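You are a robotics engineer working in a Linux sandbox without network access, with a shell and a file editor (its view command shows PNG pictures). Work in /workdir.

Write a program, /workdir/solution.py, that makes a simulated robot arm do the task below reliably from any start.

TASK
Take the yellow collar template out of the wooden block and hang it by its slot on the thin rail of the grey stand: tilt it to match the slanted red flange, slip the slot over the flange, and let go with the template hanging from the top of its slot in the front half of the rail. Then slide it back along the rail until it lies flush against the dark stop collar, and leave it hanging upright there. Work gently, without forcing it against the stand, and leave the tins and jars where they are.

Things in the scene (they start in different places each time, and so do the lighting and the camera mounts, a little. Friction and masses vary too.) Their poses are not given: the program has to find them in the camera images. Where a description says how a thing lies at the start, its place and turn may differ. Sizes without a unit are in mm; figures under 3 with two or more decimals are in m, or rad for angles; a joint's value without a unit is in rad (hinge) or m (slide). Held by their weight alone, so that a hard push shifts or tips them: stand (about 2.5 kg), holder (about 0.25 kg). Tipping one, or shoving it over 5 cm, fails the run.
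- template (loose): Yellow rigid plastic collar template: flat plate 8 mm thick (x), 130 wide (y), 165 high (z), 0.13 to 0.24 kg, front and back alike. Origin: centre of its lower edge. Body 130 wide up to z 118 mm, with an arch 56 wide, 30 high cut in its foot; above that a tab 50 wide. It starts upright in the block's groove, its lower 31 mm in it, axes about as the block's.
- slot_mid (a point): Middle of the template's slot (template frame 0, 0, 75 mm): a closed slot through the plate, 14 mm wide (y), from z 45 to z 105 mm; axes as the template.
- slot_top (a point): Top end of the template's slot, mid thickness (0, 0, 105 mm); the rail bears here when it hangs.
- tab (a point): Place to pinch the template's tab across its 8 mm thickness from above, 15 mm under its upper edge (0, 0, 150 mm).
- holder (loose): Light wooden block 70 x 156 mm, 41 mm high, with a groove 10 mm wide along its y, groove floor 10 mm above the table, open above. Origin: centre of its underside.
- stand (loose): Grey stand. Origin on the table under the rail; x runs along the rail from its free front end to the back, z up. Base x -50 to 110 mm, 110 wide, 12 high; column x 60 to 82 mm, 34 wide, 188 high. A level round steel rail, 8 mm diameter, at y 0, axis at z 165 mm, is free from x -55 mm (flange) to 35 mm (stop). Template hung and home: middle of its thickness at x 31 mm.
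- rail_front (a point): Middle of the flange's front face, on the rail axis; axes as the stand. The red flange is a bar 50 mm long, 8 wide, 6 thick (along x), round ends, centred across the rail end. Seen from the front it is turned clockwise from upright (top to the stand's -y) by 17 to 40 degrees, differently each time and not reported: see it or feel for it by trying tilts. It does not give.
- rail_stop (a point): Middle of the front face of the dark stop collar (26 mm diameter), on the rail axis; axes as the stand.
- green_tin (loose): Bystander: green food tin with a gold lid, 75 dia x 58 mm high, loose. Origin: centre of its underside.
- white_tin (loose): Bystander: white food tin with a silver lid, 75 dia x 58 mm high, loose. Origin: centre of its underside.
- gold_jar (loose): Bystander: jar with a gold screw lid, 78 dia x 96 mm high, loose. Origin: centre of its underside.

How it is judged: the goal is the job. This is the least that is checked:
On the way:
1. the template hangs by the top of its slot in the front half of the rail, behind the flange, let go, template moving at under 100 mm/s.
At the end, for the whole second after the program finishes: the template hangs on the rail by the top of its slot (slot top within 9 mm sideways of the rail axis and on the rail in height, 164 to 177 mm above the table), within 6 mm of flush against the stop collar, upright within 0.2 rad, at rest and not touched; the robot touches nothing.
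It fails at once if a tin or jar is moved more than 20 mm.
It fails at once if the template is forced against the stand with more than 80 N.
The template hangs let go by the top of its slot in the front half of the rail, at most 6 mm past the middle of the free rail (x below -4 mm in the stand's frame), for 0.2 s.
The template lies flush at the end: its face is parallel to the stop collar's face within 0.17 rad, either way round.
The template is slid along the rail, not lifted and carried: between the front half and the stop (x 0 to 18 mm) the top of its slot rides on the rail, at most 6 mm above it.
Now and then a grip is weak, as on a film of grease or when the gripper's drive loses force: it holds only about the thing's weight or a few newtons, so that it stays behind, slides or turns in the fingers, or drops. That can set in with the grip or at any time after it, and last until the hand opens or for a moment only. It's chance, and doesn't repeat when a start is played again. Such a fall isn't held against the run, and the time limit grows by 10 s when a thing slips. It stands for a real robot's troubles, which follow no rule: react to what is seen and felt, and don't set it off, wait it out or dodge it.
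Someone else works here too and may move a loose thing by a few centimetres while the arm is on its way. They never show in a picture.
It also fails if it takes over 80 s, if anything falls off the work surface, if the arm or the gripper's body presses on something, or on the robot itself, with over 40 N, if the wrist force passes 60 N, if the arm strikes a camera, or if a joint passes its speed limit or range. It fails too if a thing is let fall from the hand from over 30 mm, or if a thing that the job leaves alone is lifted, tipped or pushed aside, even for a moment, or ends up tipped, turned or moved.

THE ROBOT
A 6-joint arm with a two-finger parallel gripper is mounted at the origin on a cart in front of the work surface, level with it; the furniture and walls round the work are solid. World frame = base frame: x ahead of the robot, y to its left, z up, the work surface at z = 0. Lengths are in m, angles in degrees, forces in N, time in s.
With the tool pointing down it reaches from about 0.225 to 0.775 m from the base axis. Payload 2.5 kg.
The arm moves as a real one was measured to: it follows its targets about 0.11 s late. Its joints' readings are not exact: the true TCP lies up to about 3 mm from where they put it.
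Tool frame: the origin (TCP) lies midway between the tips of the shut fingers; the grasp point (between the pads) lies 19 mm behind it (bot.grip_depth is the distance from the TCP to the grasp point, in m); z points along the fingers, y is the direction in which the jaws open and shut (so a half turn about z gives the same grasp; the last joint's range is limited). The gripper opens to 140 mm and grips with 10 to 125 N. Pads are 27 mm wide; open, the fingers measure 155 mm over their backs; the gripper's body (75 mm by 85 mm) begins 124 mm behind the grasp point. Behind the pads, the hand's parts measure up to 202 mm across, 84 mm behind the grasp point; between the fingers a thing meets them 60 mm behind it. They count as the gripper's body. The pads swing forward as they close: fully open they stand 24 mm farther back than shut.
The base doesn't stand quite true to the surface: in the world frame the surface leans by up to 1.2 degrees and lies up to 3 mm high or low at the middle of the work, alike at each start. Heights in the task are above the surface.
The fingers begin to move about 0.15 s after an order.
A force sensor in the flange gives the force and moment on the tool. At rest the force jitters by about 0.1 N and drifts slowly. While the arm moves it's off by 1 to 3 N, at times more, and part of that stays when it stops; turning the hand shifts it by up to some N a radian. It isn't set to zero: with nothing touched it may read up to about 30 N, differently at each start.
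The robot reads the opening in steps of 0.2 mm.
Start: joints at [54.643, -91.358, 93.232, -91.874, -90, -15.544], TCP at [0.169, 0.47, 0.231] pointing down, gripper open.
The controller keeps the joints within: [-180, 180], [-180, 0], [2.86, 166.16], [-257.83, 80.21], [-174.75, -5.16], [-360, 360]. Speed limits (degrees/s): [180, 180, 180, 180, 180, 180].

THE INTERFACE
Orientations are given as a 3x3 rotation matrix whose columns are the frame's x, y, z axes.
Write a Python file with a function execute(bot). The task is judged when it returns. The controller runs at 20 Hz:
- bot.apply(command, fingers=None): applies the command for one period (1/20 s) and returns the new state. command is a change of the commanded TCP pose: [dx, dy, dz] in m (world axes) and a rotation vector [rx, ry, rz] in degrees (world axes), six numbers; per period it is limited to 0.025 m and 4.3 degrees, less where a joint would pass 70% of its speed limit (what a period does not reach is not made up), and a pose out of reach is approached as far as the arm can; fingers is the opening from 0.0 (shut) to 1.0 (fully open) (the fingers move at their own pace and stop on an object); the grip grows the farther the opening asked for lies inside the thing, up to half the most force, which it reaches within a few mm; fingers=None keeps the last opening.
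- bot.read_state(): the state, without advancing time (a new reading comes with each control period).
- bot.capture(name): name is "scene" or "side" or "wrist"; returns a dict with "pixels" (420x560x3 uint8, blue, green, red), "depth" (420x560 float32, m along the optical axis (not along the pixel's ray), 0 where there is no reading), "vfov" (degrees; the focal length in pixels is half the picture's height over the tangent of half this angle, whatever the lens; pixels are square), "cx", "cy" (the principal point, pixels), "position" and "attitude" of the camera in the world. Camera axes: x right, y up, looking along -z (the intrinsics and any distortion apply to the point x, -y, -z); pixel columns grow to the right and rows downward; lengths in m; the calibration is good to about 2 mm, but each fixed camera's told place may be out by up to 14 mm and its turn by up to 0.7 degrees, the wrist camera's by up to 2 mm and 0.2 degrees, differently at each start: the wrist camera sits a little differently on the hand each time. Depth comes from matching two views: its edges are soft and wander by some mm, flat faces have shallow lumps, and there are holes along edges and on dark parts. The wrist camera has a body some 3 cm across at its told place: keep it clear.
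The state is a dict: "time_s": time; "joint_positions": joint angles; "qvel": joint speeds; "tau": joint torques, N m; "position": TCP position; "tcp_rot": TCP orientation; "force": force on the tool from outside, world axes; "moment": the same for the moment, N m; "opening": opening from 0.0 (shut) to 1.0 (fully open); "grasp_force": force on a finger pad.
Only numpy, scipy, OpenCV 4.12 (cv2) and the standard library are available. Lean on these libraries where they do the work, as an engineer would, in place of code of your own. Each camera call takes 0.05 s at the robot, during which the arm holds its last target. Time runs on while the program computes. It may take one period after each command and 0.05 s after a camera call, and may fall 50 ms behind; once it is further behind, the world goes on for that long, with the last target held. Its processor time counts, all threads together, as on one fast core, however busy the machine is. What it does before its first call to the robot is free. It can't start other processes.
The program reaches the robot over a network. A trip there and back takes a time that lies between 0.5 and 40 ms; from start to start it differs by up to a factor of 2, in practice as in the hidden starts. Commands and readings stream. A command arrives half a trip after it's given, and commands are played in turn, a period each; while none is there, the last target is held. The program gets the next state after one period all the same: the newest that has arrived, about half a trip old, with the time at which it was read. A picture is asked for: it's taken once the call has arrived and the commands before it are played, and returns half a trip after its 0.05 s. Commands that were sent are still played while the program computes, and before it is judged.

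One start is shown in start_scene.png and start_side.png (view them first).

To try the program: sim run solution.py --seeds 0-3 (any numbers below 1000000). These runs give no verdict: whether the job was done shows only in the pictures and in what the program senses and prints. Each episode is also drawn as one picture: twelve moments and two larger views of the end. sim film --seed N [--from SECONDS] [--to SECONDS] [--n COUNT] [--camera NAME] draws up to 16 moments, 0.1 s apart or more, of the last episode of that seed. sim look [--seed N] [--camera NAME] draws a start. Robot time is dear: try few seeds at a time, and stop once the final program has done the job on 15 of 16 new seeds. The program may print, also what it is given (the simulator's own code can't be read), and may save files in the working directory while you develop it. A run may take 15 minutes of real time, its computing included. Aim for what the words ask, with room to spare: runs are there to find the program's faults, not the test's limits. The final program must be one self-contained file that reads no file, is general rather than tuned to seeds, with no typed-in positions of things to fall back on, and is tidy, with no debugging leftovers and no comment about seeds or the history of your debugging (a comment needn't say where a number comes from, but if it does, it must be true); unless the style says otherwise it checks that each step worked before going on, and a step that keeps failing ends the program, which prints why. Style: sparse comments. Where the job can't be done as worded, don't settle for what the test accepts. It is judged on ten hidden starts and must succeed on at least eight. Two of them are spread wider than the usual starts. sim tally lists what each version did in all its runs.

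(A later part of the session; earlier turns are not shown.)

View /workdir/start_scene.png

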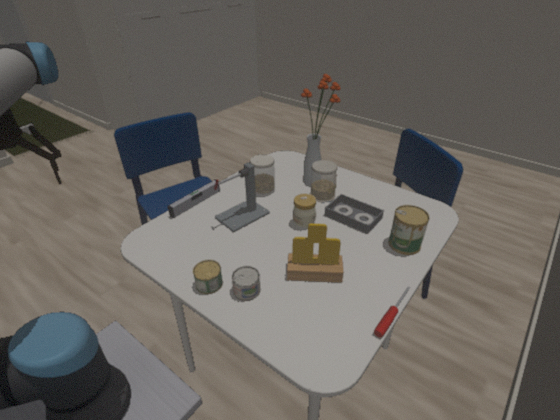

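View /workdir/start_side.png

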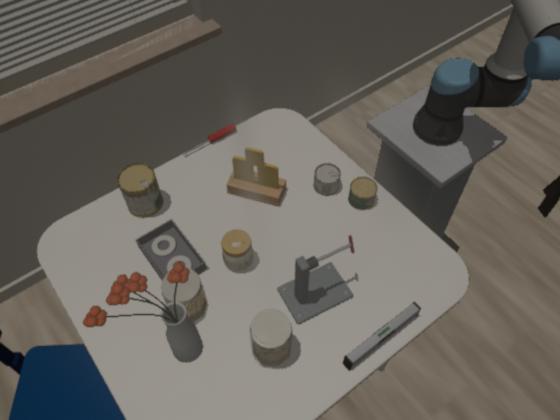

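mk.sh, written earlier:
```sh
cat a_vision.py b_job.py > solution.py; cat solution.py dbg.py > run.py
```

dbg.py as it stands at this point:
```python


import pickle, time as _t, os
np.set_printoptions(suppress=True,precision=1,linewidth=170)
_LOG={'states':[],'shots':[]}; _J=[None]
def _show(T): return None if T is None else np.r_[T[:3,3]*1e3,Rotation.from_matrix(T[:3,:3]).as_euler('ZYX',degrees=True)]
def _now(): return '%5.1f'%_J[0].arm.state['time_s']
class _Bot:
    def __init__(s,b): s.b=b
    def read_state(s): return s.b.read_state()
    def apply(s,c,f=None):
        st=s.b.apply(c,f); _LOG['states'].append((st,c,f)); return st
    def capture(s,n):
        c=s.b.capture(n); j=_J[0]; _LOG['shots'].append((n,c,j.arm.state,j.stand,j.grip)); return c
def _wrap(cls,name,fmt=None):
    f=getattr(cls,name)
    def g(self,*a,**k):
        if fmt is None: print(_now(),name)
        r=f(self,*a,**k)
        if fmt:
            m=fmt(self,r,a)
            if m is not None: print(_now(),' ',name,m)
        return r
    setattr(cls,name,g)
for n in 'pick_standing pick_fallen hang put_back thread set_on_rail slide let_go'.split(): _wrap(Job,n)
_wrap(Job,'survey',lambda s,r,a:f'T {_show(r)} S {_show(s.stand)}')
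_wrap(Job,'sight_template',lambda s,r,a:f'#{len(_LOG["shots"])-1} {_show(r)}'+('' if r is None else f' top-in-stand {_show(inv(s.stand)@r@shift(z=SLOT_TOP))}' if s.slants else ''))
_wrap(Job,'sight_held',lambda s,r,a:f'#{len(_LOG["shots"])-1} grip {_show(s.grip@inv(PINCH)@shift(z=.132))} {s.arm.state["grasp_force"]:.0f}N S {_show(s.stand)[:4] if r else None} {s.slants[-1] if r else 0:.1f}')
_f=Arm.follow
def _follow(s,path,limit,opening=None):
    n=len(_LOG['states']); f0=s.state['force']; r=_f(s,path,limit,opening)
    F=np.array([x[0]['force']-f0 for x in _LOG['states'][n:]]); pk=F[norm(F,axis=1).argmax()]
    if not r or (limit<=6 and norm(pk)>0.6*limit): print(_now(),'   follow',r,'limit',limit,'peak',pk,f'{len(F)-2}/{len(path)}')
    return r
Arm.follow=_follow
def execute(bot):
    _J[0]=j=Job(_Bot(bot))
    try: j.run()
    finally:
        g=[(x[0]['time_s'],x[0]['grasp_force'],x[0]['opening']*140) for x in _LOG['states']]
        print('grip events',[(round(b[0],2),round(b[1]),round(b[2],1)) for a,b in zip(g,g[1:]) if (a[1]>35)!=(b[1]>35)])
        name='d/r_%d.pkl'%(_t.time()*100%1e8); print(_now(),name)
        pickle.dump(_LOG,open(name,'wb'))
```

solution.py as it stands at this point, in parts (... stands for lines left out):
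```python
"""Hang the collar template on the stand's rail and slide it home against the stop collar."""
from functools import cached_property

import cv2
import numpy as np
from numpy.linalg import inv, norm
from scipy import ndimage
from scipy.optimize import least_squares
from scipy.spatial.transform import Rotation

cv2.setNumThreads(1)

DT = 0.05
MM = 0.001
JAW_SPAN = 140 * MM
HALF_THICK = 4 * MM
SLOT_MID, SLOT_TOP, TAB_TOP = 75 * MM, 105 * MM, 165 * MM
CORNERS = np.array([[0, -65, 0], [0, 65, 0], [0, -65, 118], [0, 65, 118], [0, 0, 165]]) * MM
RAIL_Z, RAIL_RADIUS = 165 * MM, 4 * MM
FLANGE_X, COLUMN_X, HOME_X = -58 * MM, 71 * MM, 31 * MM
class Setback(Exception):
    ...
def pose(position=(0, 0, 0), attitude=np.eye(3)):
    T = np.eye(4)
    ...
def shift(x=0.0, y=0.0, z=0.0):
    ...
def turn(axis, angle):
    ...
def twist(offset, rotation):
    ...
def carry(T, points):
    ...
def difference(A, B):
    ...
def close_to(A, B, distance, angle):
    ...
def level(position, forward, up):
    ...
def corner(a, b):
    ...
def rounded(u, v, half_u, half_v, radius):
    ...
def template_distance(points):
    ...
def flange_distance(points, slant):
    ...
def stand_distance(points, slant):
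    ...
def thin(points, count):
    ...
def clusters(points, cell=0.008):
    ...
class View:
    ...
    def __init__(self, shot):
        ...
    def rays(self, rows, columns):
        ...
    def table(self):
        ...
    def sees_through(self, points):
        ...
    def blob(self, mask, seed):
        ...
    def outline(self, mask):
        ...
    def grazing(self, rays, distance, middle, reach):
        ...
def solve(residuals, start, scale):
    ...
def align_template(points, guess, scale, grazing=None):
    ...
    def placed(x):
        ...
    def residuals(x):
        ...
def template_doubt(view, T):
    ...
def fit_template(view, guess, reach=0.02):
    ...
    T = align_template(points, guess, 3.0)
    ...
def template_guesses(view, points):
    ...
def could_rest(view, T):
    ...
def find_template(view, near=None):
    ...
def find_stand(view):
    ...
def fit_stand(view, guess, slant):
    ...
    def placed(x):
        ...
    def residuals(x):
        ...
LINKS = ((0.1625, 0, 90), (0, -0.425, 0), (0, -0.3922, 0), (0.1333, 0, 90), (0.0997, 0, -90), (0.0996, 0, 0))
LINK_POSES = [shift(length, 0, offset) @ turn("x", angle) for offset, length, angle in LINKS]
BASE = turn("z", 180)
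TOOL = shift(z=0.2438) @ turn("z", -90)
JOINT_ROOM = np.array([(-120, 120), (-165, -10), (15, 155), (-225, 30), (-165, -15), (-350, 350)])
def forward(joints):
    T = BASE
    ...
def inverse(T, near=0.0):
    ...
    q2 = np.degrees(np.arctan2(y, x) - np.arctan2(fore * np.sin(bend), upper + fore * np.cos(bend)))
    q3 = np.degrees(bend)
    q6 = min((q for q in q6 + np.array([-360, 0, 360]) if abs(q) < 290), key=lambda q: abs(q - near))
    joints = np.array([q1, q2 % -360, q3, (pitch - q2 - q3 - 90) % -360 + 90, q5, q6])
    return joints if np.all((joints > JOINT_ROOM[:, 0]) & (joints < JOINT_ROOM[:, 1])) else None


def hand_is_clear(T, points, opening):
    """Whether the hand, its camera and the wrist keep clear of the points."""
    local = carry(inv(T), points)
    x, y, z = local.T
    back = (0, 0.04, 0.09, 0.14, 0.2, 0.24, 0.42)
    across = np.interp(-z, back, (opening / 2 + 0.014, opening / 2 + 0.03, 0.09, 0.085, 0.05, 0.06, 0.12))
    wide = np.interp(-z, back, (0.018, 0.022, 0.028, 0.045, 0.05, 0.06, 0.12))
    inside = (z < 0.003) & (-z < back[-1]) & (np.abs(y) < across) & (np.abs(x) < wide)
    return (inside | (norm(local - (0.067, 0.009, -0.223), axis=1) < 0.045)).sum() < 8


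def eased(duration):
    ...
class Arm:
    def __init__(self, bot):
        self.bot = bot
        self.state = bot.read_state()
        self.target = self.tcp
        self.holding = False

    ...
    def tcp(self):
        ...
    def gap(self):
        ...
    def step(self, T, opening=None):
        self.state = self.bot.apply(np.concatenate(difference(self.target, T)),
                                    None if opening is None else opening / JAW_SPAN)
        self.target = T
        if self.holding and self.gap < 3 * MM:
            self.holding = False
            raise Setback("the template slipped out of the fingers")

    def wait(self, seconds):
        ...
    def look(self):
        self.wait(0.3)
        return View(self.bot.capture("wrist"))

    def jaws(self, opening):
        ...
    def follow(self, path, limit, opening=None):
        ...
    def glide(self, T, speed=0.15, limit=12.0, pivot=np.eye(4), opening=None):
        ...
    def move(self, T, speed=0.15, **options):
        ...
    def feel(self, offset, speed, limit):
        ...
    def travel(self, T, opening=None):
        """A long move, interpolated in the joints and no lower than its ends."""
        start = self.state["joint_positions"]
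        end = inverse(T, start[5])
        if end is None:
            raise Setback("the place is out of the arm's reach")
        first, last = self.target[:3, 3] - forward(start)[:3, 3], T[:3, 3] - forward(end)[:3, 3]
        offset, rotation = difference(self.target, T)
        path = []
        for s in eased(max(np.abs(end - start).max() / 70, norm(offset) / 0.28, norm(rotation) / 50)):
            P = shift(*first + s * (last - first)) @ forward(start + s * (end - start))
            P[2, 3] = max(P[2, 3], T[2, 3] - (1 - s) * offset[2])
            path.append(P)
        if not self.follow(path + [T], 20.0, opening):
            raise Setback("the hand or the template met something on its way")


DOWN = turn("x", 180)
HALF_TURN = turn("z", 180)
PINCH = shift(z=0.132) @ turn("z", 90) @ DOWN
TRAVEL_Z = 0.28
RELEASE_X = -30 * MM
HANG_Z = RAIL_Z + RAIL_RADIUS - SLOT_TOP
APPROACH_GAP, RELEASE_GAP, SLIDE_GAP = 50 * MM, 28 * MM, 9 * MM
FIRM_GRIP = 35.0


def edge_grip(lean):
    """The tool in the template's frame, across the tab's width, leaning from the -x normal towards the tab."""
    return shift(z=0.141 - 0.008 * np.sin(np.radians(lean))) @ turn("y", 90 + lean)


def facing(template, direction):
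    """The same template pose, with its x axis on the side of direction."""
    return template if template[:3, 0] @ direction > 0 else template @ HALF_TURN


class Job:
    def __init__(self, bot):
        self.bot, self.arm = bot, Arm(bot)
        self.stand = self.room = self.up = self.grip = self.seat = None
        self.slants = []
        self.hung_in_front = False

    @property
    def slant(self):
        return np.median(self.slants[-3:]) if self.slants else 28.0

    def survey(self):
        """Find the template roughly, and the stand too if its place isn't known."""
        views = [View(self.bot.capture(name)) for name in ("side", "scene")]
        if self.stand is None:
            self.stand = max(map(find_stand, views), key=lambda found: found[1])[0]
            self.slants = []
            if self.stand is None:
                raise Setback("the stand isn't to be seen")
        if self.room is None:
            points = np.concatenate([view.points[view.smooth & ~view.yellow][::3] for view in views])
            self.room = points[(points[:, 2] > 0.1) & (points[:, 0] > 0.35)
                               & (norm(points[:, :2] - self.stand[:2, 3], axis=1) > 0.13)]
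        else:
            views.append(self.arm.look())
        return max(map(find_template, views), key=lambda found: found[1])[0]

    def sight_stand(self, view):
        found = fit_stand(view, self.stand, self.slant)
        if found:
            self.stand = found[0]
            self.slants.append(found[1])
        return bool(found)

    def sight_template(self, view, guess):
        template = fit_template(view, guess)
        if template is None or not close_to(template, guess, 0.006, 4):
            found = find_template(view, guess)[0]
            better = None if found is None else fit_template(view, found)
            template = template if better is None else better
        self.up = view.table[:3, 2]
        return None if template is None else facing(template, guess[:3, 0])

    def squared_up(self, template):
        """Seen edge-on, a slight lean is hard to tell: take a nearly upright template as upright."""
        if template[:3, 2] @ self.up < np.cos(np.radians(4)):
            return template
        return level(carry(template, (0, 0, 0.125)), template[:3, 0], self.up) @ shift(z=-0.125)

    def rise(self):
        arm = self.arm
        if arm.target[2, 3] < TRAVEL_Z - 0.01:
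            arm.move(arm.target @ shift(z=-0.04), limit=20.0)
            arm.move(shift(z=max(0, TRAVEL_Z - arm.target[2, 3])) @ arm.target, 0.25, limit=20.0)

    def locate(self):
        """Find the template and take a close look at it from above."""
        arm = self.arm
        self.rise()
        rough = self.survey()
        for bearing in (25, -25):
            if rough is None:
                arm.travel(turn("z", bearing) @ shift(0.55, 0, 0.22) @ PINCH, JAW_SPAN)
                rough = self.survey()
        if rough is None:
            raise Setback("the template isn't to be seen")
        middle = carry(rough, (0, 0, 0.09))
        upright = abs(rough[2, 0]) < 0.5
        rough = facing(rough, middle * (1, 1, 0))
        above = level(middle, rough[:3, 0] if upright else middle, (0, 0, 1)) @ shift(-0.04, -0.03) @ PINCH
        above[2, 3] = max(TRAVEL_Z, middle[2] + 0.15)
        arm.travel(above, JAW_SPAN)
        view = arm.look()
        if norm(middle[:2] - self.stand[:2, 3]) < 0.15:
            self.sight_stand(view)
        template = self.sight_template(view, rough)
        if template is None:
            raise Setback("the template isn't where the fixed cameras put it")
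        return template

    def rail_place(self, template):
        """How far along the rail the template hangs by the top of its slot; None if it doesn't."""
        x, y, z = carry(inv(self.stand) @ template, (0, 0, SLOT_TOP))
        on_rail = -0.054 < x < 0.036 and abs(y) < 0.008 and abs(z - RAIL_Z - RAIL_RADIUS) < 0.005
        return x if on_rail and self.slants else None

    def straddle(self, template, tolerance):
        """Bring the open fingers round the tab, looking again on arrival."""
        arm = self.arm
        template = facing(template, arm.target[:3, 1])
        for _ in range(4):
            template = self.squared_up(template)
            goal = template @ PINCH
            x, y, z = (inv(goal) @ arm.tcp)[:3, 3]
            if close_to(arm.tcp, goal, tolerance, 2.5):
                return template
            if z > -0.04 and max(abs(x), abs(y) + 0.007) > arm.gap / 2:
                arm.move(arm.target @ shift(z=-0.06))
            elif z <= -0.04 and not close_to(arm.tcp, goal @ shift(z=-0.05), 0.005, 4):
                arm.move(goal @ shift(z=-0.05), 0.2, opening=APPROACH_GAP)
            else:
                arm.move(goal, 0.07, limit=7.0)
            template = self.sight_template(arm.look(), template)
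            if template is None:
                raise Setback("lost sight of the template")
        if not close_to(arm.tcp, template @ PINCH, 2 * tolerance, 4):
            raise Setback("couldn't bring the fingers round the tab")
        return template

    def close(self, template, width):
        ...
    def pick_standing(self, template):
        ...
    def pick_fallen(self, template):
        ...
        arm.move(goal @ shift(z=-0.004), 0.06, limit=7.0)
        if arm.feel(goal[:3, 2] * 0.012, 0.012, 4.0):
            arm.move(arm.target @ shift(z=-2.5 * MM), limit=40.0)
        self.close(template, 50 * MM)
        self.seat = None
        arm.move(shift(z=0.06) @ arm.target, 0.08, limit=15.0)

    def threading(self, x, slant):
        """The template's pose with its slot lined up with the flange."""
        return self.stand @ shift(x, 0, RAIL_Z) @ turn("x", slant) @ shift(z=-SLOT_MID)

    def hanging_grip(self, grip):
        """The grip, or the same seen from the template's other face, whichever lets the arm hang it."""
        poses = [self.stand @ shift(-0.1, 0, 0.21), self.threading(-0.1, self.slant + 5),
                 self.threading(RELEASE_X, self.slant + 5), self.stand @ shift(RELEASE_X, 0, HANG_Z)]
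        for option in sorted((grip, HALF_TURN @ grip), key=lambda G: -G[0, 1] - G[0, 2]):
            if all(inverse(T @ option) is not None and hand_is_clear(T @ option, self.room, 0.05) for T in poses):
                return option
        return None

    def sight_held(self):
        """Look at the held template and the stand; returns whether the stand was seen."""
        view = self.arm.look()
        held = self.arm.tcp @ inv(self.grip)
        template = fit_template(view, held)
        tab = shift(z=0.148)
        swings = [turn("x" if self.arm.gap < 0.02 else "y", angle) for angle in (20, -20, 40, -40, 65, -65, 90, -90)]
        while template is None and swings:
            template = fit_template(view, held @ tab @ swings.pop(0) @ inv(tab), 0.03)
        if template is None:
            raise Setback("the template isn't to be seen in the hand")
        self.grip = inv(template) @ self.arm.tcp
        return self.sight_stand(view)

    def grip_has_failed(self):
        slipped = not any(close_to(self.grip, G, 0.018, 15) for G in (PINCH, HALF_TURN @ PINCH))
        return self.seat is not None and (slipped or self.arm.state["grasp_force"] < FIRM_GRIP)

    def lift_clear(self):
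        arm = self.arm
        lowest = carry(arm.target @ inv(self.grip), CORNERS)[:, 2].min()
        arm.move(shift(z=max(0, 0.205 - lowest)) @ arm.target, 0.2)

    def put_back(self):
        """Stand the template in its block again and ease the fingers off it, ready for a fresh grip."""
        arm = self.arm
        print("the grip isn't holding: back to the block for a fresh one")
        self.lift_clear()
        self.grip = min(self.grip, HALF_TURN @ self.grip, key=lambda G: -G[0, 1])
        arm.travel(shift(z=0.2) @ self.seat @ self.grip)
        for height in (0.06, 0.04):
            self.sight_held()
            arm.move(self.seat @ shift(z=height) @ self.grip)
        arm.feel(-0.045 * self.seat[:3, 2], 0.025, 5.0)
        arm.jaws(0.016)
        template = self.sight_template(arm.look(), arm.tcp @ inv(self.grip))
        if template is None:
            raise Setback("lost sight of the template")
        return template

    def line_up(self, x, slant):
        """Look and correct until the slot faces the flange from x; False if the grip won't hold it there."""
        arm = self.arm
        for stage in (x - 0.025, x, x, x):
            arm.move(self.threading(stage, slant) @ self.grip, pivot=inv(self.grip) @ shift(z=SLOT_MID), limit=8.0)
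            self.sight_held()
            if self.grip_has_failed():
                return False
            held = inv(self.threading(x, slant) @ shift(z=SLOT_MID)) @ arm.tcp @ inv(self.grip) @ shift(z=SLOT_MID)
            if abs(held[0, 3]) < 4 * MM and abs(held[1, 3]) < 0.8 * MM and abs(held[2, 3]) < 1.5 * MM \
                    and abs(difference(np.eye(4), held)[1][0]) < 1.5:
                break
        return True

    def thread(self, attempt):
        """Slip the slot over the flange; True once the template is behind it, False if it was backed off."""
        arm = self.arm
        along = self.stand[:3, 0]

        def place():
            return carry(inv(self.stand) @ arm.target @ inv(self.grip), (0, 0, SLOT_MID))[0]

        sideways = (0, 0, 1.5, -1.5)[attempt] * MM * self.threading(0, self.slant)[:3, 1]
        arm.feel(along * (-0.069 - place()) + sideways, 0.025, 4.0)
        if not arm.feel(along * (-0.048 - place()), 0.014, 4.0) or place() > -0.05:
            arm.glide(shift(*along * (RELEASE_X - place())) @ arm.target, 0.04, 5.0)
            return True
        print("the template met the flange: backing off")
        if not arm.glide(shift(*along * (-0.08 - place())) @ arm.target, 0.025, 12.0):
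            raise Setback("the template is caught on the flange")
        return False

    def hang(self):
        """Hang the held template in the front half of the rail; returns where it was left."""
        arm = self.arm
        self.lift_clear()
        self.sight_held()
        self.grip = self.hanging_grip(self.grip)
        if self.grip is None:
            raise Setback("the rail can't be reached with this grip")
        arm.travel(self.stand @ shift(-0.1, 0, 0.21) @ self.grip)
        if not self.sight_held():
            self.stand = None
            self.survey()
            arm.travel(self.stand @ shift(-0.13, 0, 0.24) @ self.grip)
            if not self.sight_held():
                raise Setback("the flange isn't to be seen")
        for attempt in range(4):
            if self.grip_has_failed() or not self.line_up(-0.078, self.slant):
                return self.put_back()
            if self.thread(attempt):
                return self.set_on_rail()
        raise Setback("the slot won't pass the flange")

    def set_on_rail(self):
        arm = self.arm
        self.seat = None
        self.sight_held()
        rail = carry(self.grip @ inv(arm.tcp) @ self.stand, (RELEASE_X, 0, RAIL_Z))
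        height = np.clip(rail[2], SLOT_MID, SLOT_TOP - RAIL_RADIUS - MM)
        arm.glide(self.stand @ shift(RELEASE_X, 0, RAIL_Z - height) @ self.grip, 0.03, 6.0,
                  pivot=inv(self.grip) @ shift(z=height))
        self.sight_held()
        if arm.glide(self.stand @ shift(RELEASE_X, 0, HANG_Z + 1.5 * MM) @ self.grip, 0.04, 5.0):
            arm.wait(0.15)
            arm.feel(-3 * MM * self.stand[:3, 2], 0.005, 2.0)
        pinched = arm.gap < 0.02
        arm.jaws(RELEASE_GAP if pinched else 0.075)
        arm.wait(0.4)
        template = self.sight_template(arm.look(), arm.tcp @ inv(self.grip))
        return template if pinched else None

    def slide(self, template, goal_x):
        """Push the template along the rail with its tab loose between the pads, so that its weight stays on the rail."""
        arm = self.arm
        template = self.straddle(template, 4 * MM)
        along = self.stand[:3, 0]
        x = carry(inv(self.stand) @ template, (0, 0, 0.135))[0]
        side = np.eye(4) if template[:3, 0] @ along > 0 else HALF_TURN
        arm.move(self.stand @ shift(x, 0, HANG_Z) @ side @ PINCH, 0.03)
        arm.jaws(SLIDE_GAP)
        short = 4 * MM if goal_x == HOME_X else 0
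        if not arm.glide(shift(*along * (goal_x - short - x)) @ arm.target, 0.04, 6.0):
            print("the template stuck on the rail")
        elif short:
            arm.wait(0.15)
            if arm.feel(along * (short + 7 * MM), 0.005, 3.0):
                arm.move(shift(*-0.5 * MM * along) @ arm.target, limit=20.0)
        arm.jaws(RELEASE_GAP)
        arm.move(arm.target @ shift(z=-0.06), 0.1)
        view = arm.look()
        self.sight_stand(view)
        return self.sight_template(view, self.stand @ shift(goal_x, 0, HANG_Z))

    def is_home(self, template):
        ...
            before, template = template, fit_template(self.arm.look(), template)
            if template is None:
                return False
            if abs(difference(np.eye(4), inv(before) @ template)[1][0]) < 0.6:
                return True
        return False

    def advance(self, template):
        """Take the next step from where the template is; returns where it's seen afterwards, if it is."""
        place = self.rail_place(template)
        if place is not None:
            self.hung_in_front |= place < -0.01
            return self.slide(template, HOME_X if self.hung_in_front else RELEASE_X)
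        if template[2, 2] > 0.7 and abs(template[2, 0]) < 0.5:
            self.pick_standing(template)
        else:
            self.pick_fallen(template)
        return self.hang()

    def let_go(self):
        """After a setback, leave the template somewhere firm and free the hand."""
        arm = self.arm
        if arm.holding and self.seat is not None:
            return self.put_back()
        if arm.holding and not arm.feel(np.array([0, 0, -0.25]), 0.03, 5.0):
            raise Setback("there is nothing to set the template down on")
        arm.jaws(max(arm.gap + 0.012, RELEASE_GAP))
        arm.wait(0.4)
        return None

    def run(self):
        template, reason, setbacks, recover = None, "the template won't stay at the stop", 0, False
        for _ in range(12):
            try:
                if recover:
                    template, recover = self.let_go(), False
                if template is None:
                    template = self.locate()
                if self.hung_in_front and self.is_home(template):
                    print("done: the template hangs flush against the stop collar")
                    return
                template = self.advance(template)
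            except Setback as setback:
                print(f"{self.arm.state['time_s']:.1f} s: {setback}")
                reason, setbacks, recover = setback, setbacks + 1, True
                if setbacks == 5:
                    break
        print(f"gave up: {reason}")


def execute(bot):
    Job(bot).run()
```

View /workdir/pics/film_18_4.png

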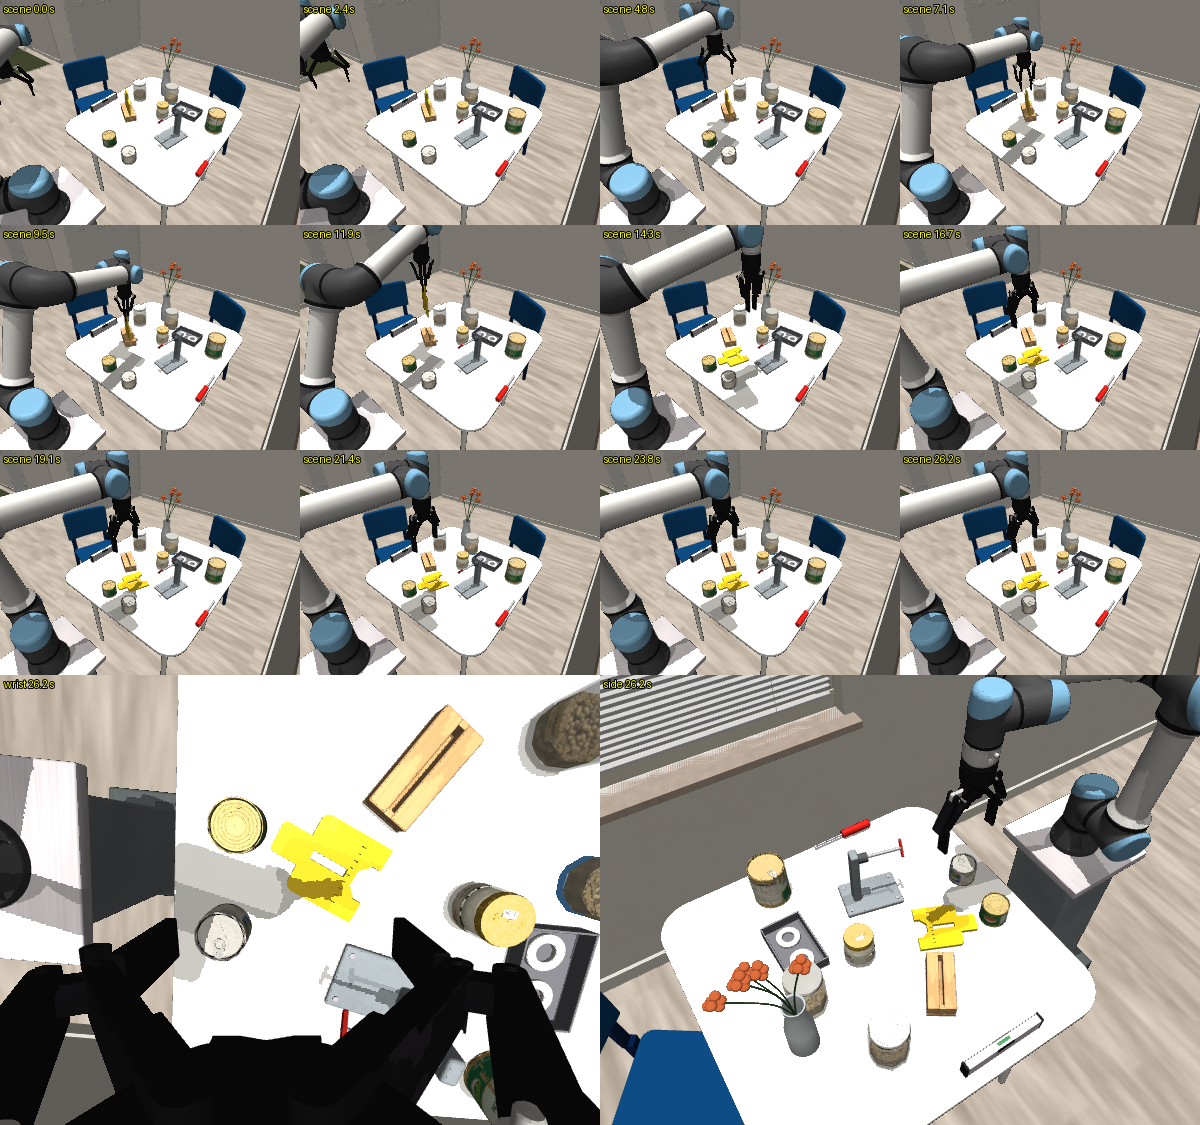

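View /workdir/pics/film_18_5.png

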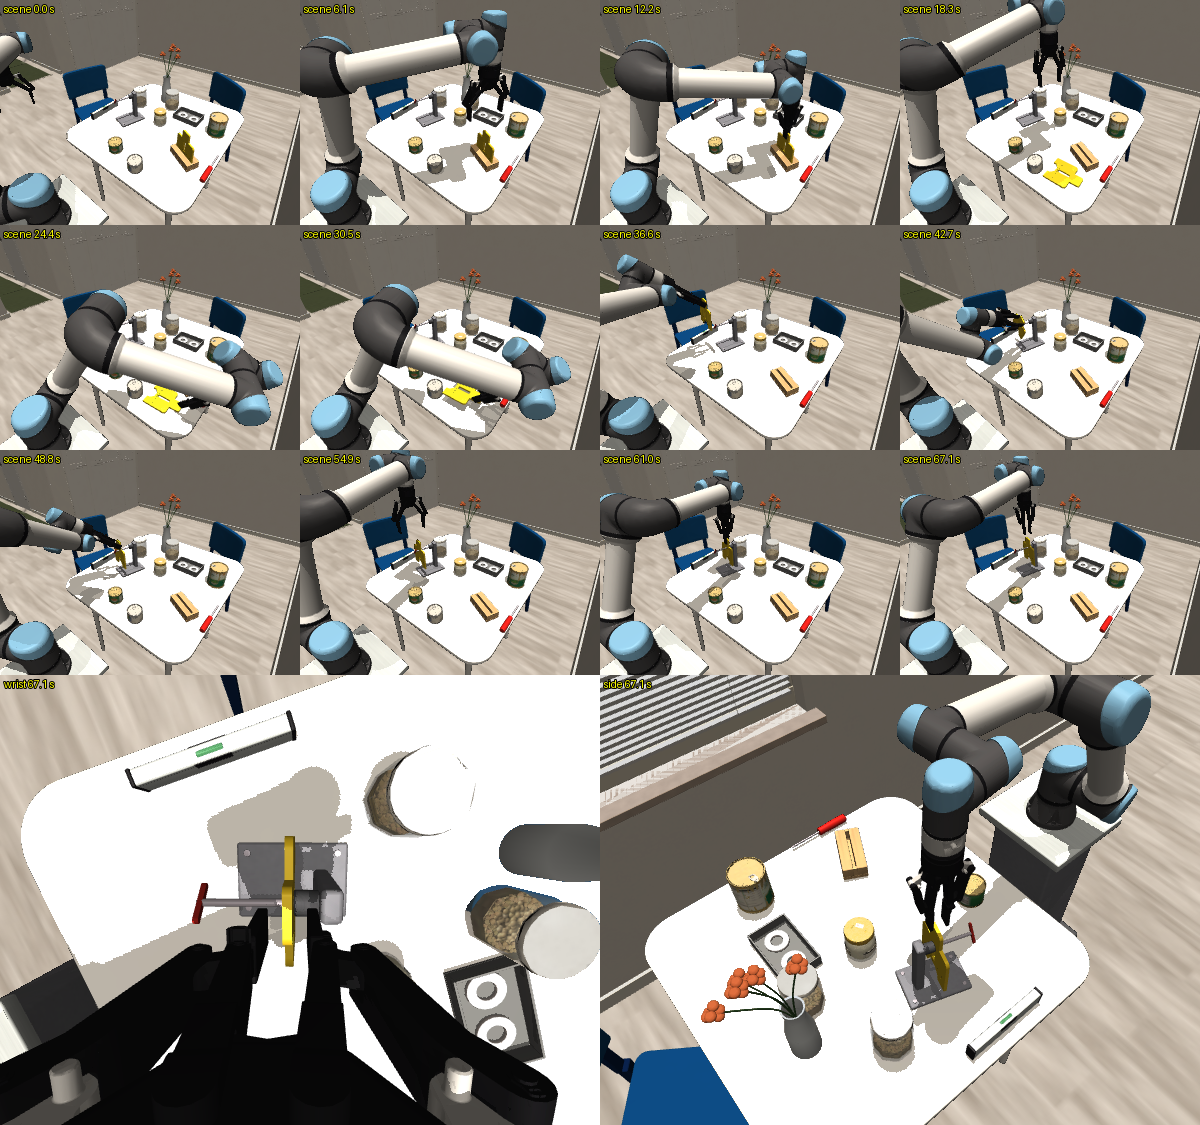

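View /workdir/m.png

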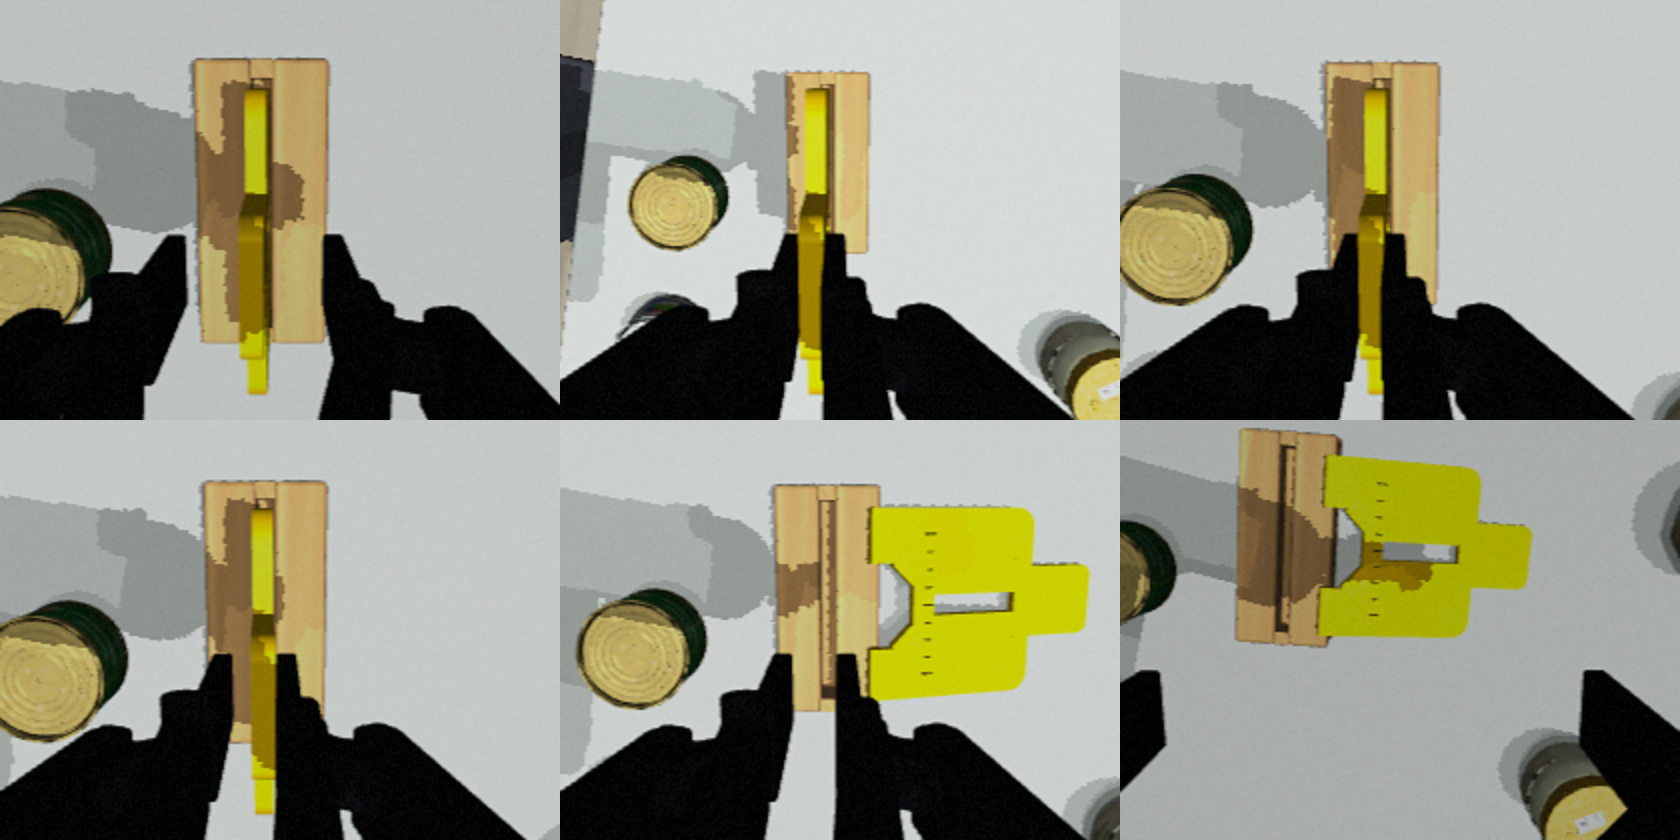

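```bash
cd /workdir; cat > t11.py <<'E'
from solution import *
j=Job.__new__(Job); j.room=np.zeros((0,3))
for x,y in[(.38,.1),(.4,.3),(.43,.27),(.445,.24),(.45,-.13),(.45,-.25),(.5,.28),(.53,-.15),(.55,.15),(.6,-.2),(.65,-.14),(.64,.21),(.7,-.28),(.72,.3)]:
    o=[]
    for yaw in(-30,-10,15,30):
        j.stand=shift(x,y)@turn('z',yaw); j.slants=[35]; s=''
        for lean in(10,20,30,40,50,60):
            g=j.hanging_grip(edge_grip(lean)); s+='.' if g is None else 'F' if g[0,2]>0 else 'B'
        o.append(s+('+' if j.hanging_grip(PINCH) is not None else '!'))
    print(x,y,o)
E
python3 t11.py
```

```text
0.38 0.1 ['BBBBBB!', 'BBBBBB+', 'BBBBBB+', 'BBBBBB+']
0.4 0.3 ['BFFFFF+', 'BBBBBB+', 'BBBBBB+', 'BBBBBF+']
0.43 0.27 ['BFFFFF+', 'BBBBBB+', 'BBBBBF+', '.BBBBF+']
0.445 0.24 ['BFFFFB+', 'BBBBBB+', 'BBBBBF+', '.BBBBF+']
0.45 -0.13 ['BBBBBF+', 'BBBBBB+', 'FFFFFF+', 'FFFFFF+']
0.45 -0.25 ['..BBBF+', '...FFF+', 'FFFFFF+', 'FFFFFF+']
0.5 0.28 ['BFFFFF+', '..BBBF+', '....FF+', '...FFF+']
0.53 -0.15 ['...BFF+', '....FF+', '.FFFFF+', 'FFFFFF+']
0.55 0.15 ['.BFFFF+', '...BBF+', '...FFF+', '..FFFF+']
0.6 -0.2 ['...FFF+', '.FFFFF+', '.FFFFF+', '.FFFFF!']
0.65 -0.14 ['..FFFF+', '.FFFFF+', '.FFFFF+', '.FFFFF!']
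0.64 0.21 ['.FFFFF+', '..FFFF+', '.FFFFF+', '.FFFFF+']
0.7 -0.28 ['..FFFF+', '.FFFFF+', '.FFFFF!', '.FFFF.!']
0.72 0.3 ['FFFFFF+', '..FFFF+', '..FFFF+', '.FFFFF+']
```

```bash
cd /workdir; python3 - <<'E'
s=open('b_job.py').read()
def rep(a,b,n=1):
    global s
    assert s.count(a)>=1,a
    s=s.replace(a,b)
def between(a,b,new):
    global s
    i=s.index(a); j=s.index(b,i); s=s[:i]+new+s[j:]
between("def hand_is_clear","def eased",'''def within_reach(T):
    """A pose above the work, drawn towards the middle of the arm's reach as far as is needed."""
    inward = T[:3, 3] * (1, 1, 0) / norm(T[:2, 3]) * np.sign(0.5 - norm(T[:2, 3]))
    options = (shift(*inward * distance) @ T for distance in np.arange(0, 0.13, 0.015))
    return next((P for P in options if inverse(P) is not None), T)


def tip_setback(gap):
    """How far behind the TCP the fingertips stand at an opening."""
    return np.interp(gap / MM, (0, 50, 66, 100, 118, 130, 140), (0, 1.9, 4, 11, 16, 20, 24)) * MM


def hand_is_clear(T, points, opening):
    """Whether the hand, its camera and the wrist keep clear of the points."""
    local = carry(inv(T), points)
    x, y, z = local.T
    tip, half = tip_setback(opening), opening / 2
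    back = (tip, tip + 0.04, 0.1, 0.14, 0.2, 0.24, 0.42)
    across = np.interp(-z, back, (half + 0.014, half + 0.028, max(0.085, half + 0.037), 0.085, 0.05, 0.06, 0.12))
    wide = np.interp(-z, back, (0.018, 0.022, 0.028, 0.045, 0.05, 0.06, 0.12))
    inside = (-z > tip - 0.003) & (-z < back[-1]) & (np.abs(y) < across) & (np.abs(x) < wide)
    return (inside | (norm(local - (0.067, 0.009, -0.223), axis=1) < 0.045)).sum() < 5


''')
rep('''        self.wait(0.3)
        return View''','''        self.wait(0.15)
        if not close_to(self.target, self.tcp, 4 * MM, 1.5):
            self.wait(0.3)
            self.target = self.tcp
        return View''')
rep("np.abs(end - start).max() / 70, norm(offset) / 0.28, norm(rotation) / 50","np.abs(end - start).max() / 75, norm(offset) / 0.3, norm(rotation) / 54")
rep('''        start = self.state["joint_positions"]
''','''        start, T = self.state["joint_positions"], within_reach(T)
''')
between("def edge_grip","def facing",'''TAB = shift(z=0.15)

# Grips across the edges of a lying template, whose x axis points down: (fingertips' pose, width).
# A hand that leans over the tab can hang the template; a square one can only move it.
HANGING_GRIPS = [(shift(z=0.141 - 0.008 * np.sin(np.radians(lean))) @ turn("y", 90 + lean), 50 * MM)
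                 for lean in (40, 30, 50, 20, 10, 0)]
SHIFTING_GRIPS = [(spot @ turn("y", 90) @ flip, width * MM)
                  for spot, width in [(shift(z=0.14), 50), (shift(z=0.07), 130), (shift(z=0.095), 130),
                                      (shift(0, 0.043, 0.059) @ turn("x", 90), 118),
                                      (shift(0, -0.043, 0.059) @ turn("x", 90), 118), (shift(z=0.03), 130)]
                  for flip in (np.eye(4), HALF_TURN)]


def opening_for(width):
    return min(width + 0.016, JAW_SPAN)


def between_pads(grip):
    """A measured pinch, corrected so that the template lies in the plane between the pads."""
    held = inv(grip) @ shift(z=SLOT_MID)
    up = held[:3, 2] * (1, 0, 1)
    return inv(level(held[:3, 3] * (1, 0, 1), (0, np.sign(held[1, 0]), 0), up / norm(up)) @ shift(z=-SLOT_MID))


''')
rep("FIRM_GRIP = 35.0\n\n\nTAB","FIRM_GRIP = 35.0\nTAB")
rep('''        self.stand = self.room = self.up = self.grip = self.seat = None
''','''        self.stand = self.table = self.tall = self.room = None
        self.pinch = PINCH
        self.grip = None  # The tool's pose in the held template's frame.
        self.seat = None  # Where the held template stood, if it can go back there.
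''')
between("    def survey","    def sight_stand",'''    def survey_stand(self):
        views = [View(self.bot.capture(name)) for name in ("side", "scene")]
        stand = max(map(find_stand, views), key=lambda found: found[1])[0]
        if stand is None:
            raise Setback("the stand isn't to be seen")
        self.stand, self.slants = stand, []
        return views

    def survey(self):
        """Find the template roughly, and note what else stands about."""
        if self.stand is None:
            views = self.survey_stand()
        else:
            views = [View(self.bot.capture(name)) for name in ("side", "scene")] + [self.arm.look()]
        points = np.concatenate([view.points[view.smooth & ~view.yellow][::2] for view in views[:2]])
        if self.tall is None:
            self.tall = points[(points[:, 2] > 0.2) & (points[:, 0] > 0.35)]
        self.room = np.r_[self.tall, points[(points[:, 2] > 0.035) & (points[:, 2] < 0.2)]]
        return max(map(find_template, views), key=lambda found: found[1])[0]

''')
rep("self.up = view.table[:3, 2]","self.table = view.table")
rep("template[:3, 2] @ self.up <","template[:3, 2] @ self.table[:3, 2] <")
rep("template[:3, 0], self.up)","template[:3, 0], self.table[:3, 2])")
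between("    def rise","    def locate",'''    def rise(self):
        arm = self.arm
        if arm.target[2, 3] < TRAVEL_Z - 0.01:
            arm.move(arm.target @ shift(z=-0.04), 0.2, limit=20.0)
            arm.move(within_reach(shift(z=max(0, TRAVEL_Z - arm.target[2, 3])) @ arm.target), 0.3, limit=20.0)

''')
rep('''        arm = self.arm
        self.rise()
        rough = self.survey()
''','''        arm = self.arm
        self.rise()
        if rough is None:
            rough = self.survey()
''')
rep("def locate(self):","def locate(self, rough=None):")
rep('''where the fixed cameras put it''','''where it was thought to be''')
between("    def straddle","    def threading",'''    def straddle(self, template, pinch, tolerance):
        """Bring the open fingers round the tab, looking again on arrival."""
        arm = self.arm
        template = facing(template, arm.target[:3, 1])
        for _ in range(5):
            template = self.squared_up(template)
            goal = template @ pinch
            x, y, z = (inv(goal) @ arm.tcp)[:3, 3]
            if close_to(arm.tcp, goal, tolerance, 2.5):
                return template
            if z > -0.04 and max(abs(x), abs(y) + 0.007) > arm.gap / 2:
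                arm.move(arm.target @ shift(z=-0.06))
            elif z <= -0.04 and not close_to(arm.tcp, goal @ shift(z=-0.05), 0.005, 4):
                arm.move(goal @ shift(z=-0.05), 0.2, opening=APPROACH_GAP)
            else:
                arm.move(goal, 0.07, limit=7.0)
            template = self.sight_template(arm.look(), template)
            if template is None or not is_standing(template):
                raise Setback("the template is no longer where it stood")
        raise Setback("couldn't bring the fingers round the tab")

    def close(self, template, width):
        """Grip the template, and make sure that it's held, and firmly."""
        arm = self.arm
        for _ in range(4):
            arm.jaws(width - 8 * MM)
            arm.wait(0.15)
            if abs(arm.gap - width) > 5.5 * MM or arm.state["grasp_force"] < 1:
                raise Setback("the fingers didn't close on the template")
            if arm.state["grasp_force"] > FIRM_GRIP:
                self.grip, self.seat = inv(template) @ arm.tcp, None
                arm.held_width = width
                return
            print("the grip is weak: opening and closing again")
            arm.jaws(opening_for(width))
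        raise Setback("the grip stays weak")

    def take_by_tab(self, template):
        arm = self.arm
        self.close(template, 2 * HALF_THICK)
        self.grip = between_pads(self.grip)
        if self.at_rail(template):
            arm.move(shift(*-0.03 * self.stand[:3, 0]) @ arm.target, 0.02, limit=6.0)
        else:
            self.seat = arm.target @ inv(self.grip)
        arm.move(arm.target @ inv(self.grip) @ shift(z=0.045) @ self.grip, 0.1, limit=10.0)

    def pick_standing(self, template):
        """Pinch the tab; askew, if a square grip would put the tilted hand out of reach."""
        options = (TAB @ turn("x", -angle) @ inv(TAB) @ PINCH for angle in (0, 10, 20))
        self.pinch = next((G for G in options if inverse(self.threading(RELEASE_X, 40) @ G) is not None), PINCH)
        self.take_by_tab(self.straddle(template, self.pinch, 1.5 * MM))

    def edge_grasp(self, template, tips, width, things):
        """The TCP pose for a grip across the edges, as deep as the table allows; None if it can't be taken."""
        opening = opening_for(width)
        goal = template @ tips
        if goal[2, 2] > -0.55:
            return None
        corners = [(x, y, 0) for x in (-0.0135, 0.0135) for y in (-opening / 2, opening / 2)]
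        to_table = carry(inv(self.table) @ goal, corners)[:, 2].min() / -goal[2, 2]
        goal = goal @ shift(z=min(to_table, 0.012) + tip_setback(width))
        route = [goal @ shift(z=-back) for back in (0, 0.04, 0.08)]
        route.append(shift(z=0.1) @ route[-1])
        return goal if all(inverse(T) is not None and hand_is_clear(T, things, opening) for T in route) else None

    def take_by_edges(self, template, goal, width):
        """Come in along the fingers, feel for the table and grip just above it."""
        arm = self.arm
        opening = opening_for(width)
        above = goal @ shift(z=-0.08)
        arm.travel(shift(z=TRAVEL_Z - above[2, 3]) @ above, opening)
        arm.move(goal @ shift(z=-0.04), 0.25)
        seen = fit_template(arm.look(), template)
        if seen is None:
            raise Setback("lost sight of the template")
        goal = seen @ inv(template) @ goal
        arm.move(goal @ shift(z=-0.002), 0.07, limit=7.0)
        swing = tip_setback(opening) - tip_setback(width)
        if arm.feel(goal[:3, 2] * (swing + 0.006), 0.01, 4.0):
            arm.move(arm.target @ shift(z=-swing - MM), limit=40.0)
        self.close(seen, width)

    def better_place(self, template, tips, width, grips, floor, things):
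        """The nearest free place on the table where the template could be laid and then gripped for hanging."""
        middle = carry(template, (0, 0, 0.08))
        flat = level(carry(self.table, (*middle[:2], HALF_THICK)), template[:3, 2], self.table[:3, 2]) @ turn("y", 90)
        offsets = np.mgrid[-0.24:0.25:0.04, -0.24:0.25:0.04, -180:180:30].reshape(3, -1).T
        footprint = np.mgrid[0:1, -72:73:18, -8:176:20].reshape(3, -1).T * MM
        footprint = footprint[template_distance(footprint) < 0.012]
        free, taken = KDTree(floor[:, :2]), KDTree(things[:, :2])
        for x, y, angle in sorted(offsets, key=lambda o: norm(o[:2]) + abs(o[2]) * 0.001):
            place = shift(x, y) @ flat @ turn("x", angle) @ shift(z=-0.08)
            spots = carry(place, footprint)[:, :2]
            if taken.query(spots)[0].min() < 0.012 or free.query(spots)[0].max() > 0.015:
                continue
            if (self.edge_grasp(place, tips, width, things) is not None
                    and any(self.edge_grasp(place, *grip, things) is not None for grip in grips)):
                return place
        return None

    def lay_down(self, place):
        arm = self.arm
        width = arm.held_width
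        arm.move(shift(z=0.13) @ arm.target, 0.15, limit=15.0)
        arm.travel(shift(z=0.13) @ place @ self.grip)
        if arm.glide(shift(z=0.004) @ place @ self.grip, 0.15, 8.0):
            arm.feel(np.array([0, 0, -0.01]), 0.01, 4.0)
        arm.jaws(opening_for(width))
        arm.move(arm.target @ shift(z=-0.2), 0.3, limit=20.0)

    def pick_fallen(self, template):
        """Take a lying or leaning template by the edges of its tab, after moving it if it lies awkwardly."""
        view = self.arm.look()
        template = facing(template, (0, 0, -1))
        points = view.points[view.smooth][::3]
        heights = carry(inv(view.table), points)[:, 2]
        own = template_distance(carry(inv(template), points)) < 0.007
        things = np.r_[points[(heights > 0.006) & (heights < 0.2) & ~own],
                       self.room[template_distance(carry(inv(template), self.room)) > 0.04]]
        grips = [grip for grip in HANGING_GRIPS if self.hanging_grip(grip[0]) is not None]

        def take_for_hanging(place):
            for tips, width in grips:
                goal = self.edge_grasp(place, tips, width, things)
                if goal is not None:
                    self.take_by_edges(place, goal, width)
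                    return True
            return False

        if take_for_hanging(template):
            return
        for tips, width in SHIFTING_GRIPS:
            goal = self.edge_grasp(template, tips, width, things)
            if goal is None or goal[:3, 0] @ self.arm.target[:3, 0] < -0.3:
                continue
            place = self.better_place(template, tips, width, grips, points[(heights < 0.006) | own], things)
            if place is not None:
                self.take_by_edges(template, goal, width)
                self.lay_down(place)
                if take_for_hanging(place):
                    return
        raise Setback("the template lies where the hand can't take it")

''')
rep('''    def straddle(''','''    def at_rail(self, template):
        """Whether the template's slot is round the rail or the flange."""
        x, y, z = carry(inv(self.stand) @ template, (0, 0, SLOT_MID))
        return -0.066 < x < 0.04 and np.hypot(y, z - RAIL_Z) < 0.035

    def straddle(''')
rep('''class Job:''','''def is_standing(template):
    return template[2, 2] > 0.7 and abs(template[2, 0]) < 0.5


class Job:''')
between("    def hanging_grip","    def line_up",'''    def hanging_grip(self, grip):
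        """An edge grip, or the same seen from the template's other face, whichever lets the arm hang it."""
        slant = self.slant if self.slants else 36
        poses = [self.threading(-0.1, slant), self.threading(RELEASE_X, slant), self.stand @ shift(RELEASE_X, 0, HANG_Z)]
        room = self.room[norm(self.room[:, :2] - self.stand[:2, 3], axis=1) > 0.13]
        for option in sorted((grip, HALF_TURN @ grip), key=lambda G: -G[0, 2]):
            if (inverse(within_reach(self.stand @ shift(-0.1, 0, CARRY_Z) @ option)) is not None
                    and all(inverse(T @ option) is not None and hand_is_clear(T @ option, room, 0.05) for T in poses)):
                return option
        return None

    def sight_held(self):
        """Look at the held template and the stand; returns whether the stand was seen."""
        view = self.arm.look()
        held = self.arm.tcp @ inv(self.grip)
        template = fit_template(view, held)
        swings = [turn("x" if self.pinched else "y", angle) for angle in (20, -20, 40, -40, 65, -65, 90, -90)]
        while template is None and swings:
            template = fit_template(view, held @ TAB @ swings.pop(0) @ inv(TAB), 0.03)
        if template is None:
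            raise Setback("the template isn't to be seen in the hand")
        self.grip = inv(template) @ self.arm.tcp
        if self.pinched:
            self.grip = between_pads(self.grip)
        return self.sight_stand(view)

    def grip_has_failed(self):
        if self.seat is None:
            return False
        return self.arm.state["grasp_force"] < FIRM_GRIP or not close_to(self.grip, self.pinch, 0.018, 15)

    def lift_clear(self):
        arm = self.arm
        lowest = carry(arm.target @ inv(self.grip), CORNERS)[:, 2].min()
        if lowest < CARRY_Z - 0.01:
            arm.move(within_reach(shift(z=CARRY_Z - lowest) @ arm.target), 0.2, limit=15.0)

    def renew_grip(self):
        """Stand the template in its block again, or on it, and take a fresh grip without leaving the tab."""
        arm = self.arm
        print("the grip isn't holding: back to the block for a fresh one")
        self.lift_clear()
        arm.travel(self.seat @ shift(z=0.19) @ self.grip)
        for height in (0.06, 0.036):
            self.sight_held()
            arm.move(self.seat @ shift(z=height) @ self.grip)
        up = self.seat[:3, 2]
        if not arm.feel(-0.012 * up, 0.012, 5.0) and arm.glide(shift(*-0.021 * up) @ arm.target, 0.05, 6.0):
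            arm.feel(-0.006 * up, 0.01, 4.0)
        template = arm.target @ inv(self.grip)
        arm.jaws(opening_for(2 * HALF_THICK))
        arm.move(template @ self.pinch, 0.05)
        self.take_by_tab(template)

''')
rep('''    def survey_stand''','''    @property
    def pinched(self):
        return self.arm.gap < 0.02

    def survey_stand''')
rep("TRAVEL_Z = 0.28\n","TRAVEL_Z, CARRY_Z = 0.28, 0.21\n")
rep("(-0.048 - place()), 0.014, 4.0) or place() > -0.05","(-0.047 - place()), 0.015, 4.0) or place() > -0.049")
rep("(-0.069 - place())","(-0.07 - place())")
between("    def hang(self)","    def set_on_rail",'''    def hang(self):
        """Hang the held template in the front half of the rail; returns where it was left, if it was."""
        arm = self.arm
        self.lift_clear()
        if not self.pinched:
            self.sight_held()
            grip = self.hanging_grip(self.grip)
            if grip is None:
                raise Setback("the rail can't be reached with this grip")
            self.grip = grip
        arm.travel(self.stand @ shift(-0.1, 0, CARRY_Z) @ self.grip)
        if not self.sight_held():
            self.survey_stand()
            arm.travel(self.stand @ shift(-0.13, 0, CARRY_Z + 0.03) @ self.grip)
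            if not self.sight_held():
                raise Setback("the flange isn't to be seen")
        for attempt in range(4):
            if self.grip_has_failed() or not self.line_up(-0.078, self.slant):
                self.renew_grip()
                return None
            if self.thread(attempt):
                return self.set_on_rail()
        raise Setback("the slot won't pass the flange")

''')
rep('''        pinched = arm.gap < 0.02
        arm.jaws(RELEASE_GAP if pinched else 0.075)
        arm.wait(0.4)
        template = self.sight_template(arm.look(), arm.tcp @ inv(self.grip))
        return template if pinched else None
''','''        pinched, template = self.pinched, arm.tcp @ inv(self.grip)
        arm.jaws(arm.held_width + 0.02)
        arm.wait(0.5)
        return self.sight_template(arm.look(), template) if pinched else self.locate(template)
''')
rep("self.straddle(template, 4 * MM)","self.straddle(template, PINCH, 4 * MM)")
between("    def advance","def execute",'''    def advance(self, template):
        """Take the next step from where the template is; returns where it's seen afterwards, if it is."""
        place = self.rail_place(template)
        if place is not None:
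            self.hung_in_front |= place < -0.01
            return self.slide(template, HOME_X if self.hung_in_front else RELEASE_X)
        if is_standing(template):
            self.pick_standing(template)
        else:
            self.pick_fallen(template)
        return None

    def regroup(self):
        """After a setback, open the hand unless that would drop the template."""
        arm = self.arm
        if not arm.held_width or self.at_rail(arm.tcp @ inv(self.grip)):
            arm.jaws(min(max(arm.gap + 0.012, RELEASE_GAP), JAW_SPAN))
            arm.wait(0.4)

    def run(self):
        template, reason, setbacks = None, "the same steps keep having to be repeated", 0
        for _ in range(16):
            try:
                if self.arm.held_width:
                    template = self.hang()
                elif template is None:
                    template = self.locate()
                elif self.hung_in_front and self.is_home(template):
                    print("done: the template hangs flush against the stop collar")
                    return
                else:
                    template = self.advance(template)
            except Setback as setback:
                print(f"{self.arm.state['time_s']:.1f} s: {setback}")
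                template, reason, setbacks = None, setback, setbacks + 1
                if setbacks == 5:
                    break
                with suppress(Setback):
                    self.regroup()
        print(f"gave up: {reason}")


''')
rep('''        self.holding = False

''','''        self.held_width = 0.0

''')
rep('''        if self.holding and self.gap < 3 * MM:
            self.holding = False
''','''        if self.gap < self.held_width - 6 * MM and self.state["grasp_force"] < 1:
            self.held_width = 0.0
''')
rep("        self.holding = False\n","        self.held_width = 0.0\n")
open('b_job.py','w').write(s)
s=open('a_vision.py').read()
rep("from functools","from contextlib import suppress\nfrom functools")
rep("from scipy.spatial.transform","from scipy.spatial import KDTree\nfrom scipy.spatial.transform")
open('a_vision.py','w').write(s)
s=open('dbg.py').read()
rep("put_back thread set_on_rail slide let_go","renew_grip thread set_on_rail slide take_by_edges lay_down")
rep("_f=Arm.follow","_wrap(Job,'better_place',lambda s,r,a:f'{_show(r)}')\n_f=Arm.follow")
rep("c,j.arm.state,j.stand,j.grip","c,j.arm.state,j.stand,j.grip")
open('dbg.py','w').write(s)
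E
sh mk.sh; grep -n holding solution.py; cat > t12.py <<'E'
# offline check of the fallen-template planner on saved pictures
from solution import *
import pickle,time,sys
np.set_printoptions(suppress=True,precision=1,linewidth=200)
def show(T): return None if T is None else np.r_[T[:3,3]*1e3,(T[:3,2]*90)]
for f,i in(('d/r_21813081.pkl',6),('d/r_21824167.pkl',6),('d/r_21837590.pkl',15)):
    L=pickle.load(open(f,'rb')); sh=L['shots']
    class B:
        k=0
        def read_state(s): return sh[i+3][2]
        def capture(s,n): return sh[i+('side','scene').index(n)][1]
    j=Job(B()); j.stand=sh[i][3]; j.tall=np.zeros((0,3)); j.arm.look=lambda:View(sh[i+3][1])
    T=j.sight_template(j.arm.look(),j.survey())
    j.take_by_edges=lambda t,g,w:print(' take',show(t),'goal',show(g),w,time.process_time()-t0)
    j.lay_down=lambda p:print(' lay',show(p))
    t0=time.process_time(); print(f)
    try: j.pick_fallen(T)
    except Setback as e: print(e,time.process_time()-t0)
E
OMP_NUM_THREADS=1 python3 t12.py
```

```text
838:        print("the grip isn't holding: back to the block for a fresh one")
d/r_21813081.pkl
 take [602.1  19.7   4.9 -82.8  35.2   1. ] goal [473.2  74.5   0.6  -0.8   0.7 -90. ] 0.05 0.41871225999999995
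 lay [592.4  59.1   5.7 -71.9 -54.1   0.2]
 take [592.4  59.1   5.7 -71.9 -54.1   0.2] goal [482.5 -23.7   6.9  35.4  27.5 -78.1] 0.05 0.43971937000000016
d/r_21824167.pkl
 take [ 433.6 -150.1    4.7    5.8  -89.8   -0.4] goal [ 442.5 -288.3    7.2   -4.3   58.   -68.7] 0.05 0.12205665000000021
d/r_21837590.pkl
 take [544.9 163.8  51.7  84.8  18.1 -24.1] goal [674.6 191.5   5.9 -23.7  -4.6 -86.7] 0.05 0.42624514899999966
 lay [636.9 181.6   8.  -18.6  88.    0.6]
 take [636.9 181.6   8.  -18.6  88.    0.6] goal [608.3 316.5  10.4   8.8 -43.6 -78.2] 0.05 0.4434619790000003
```

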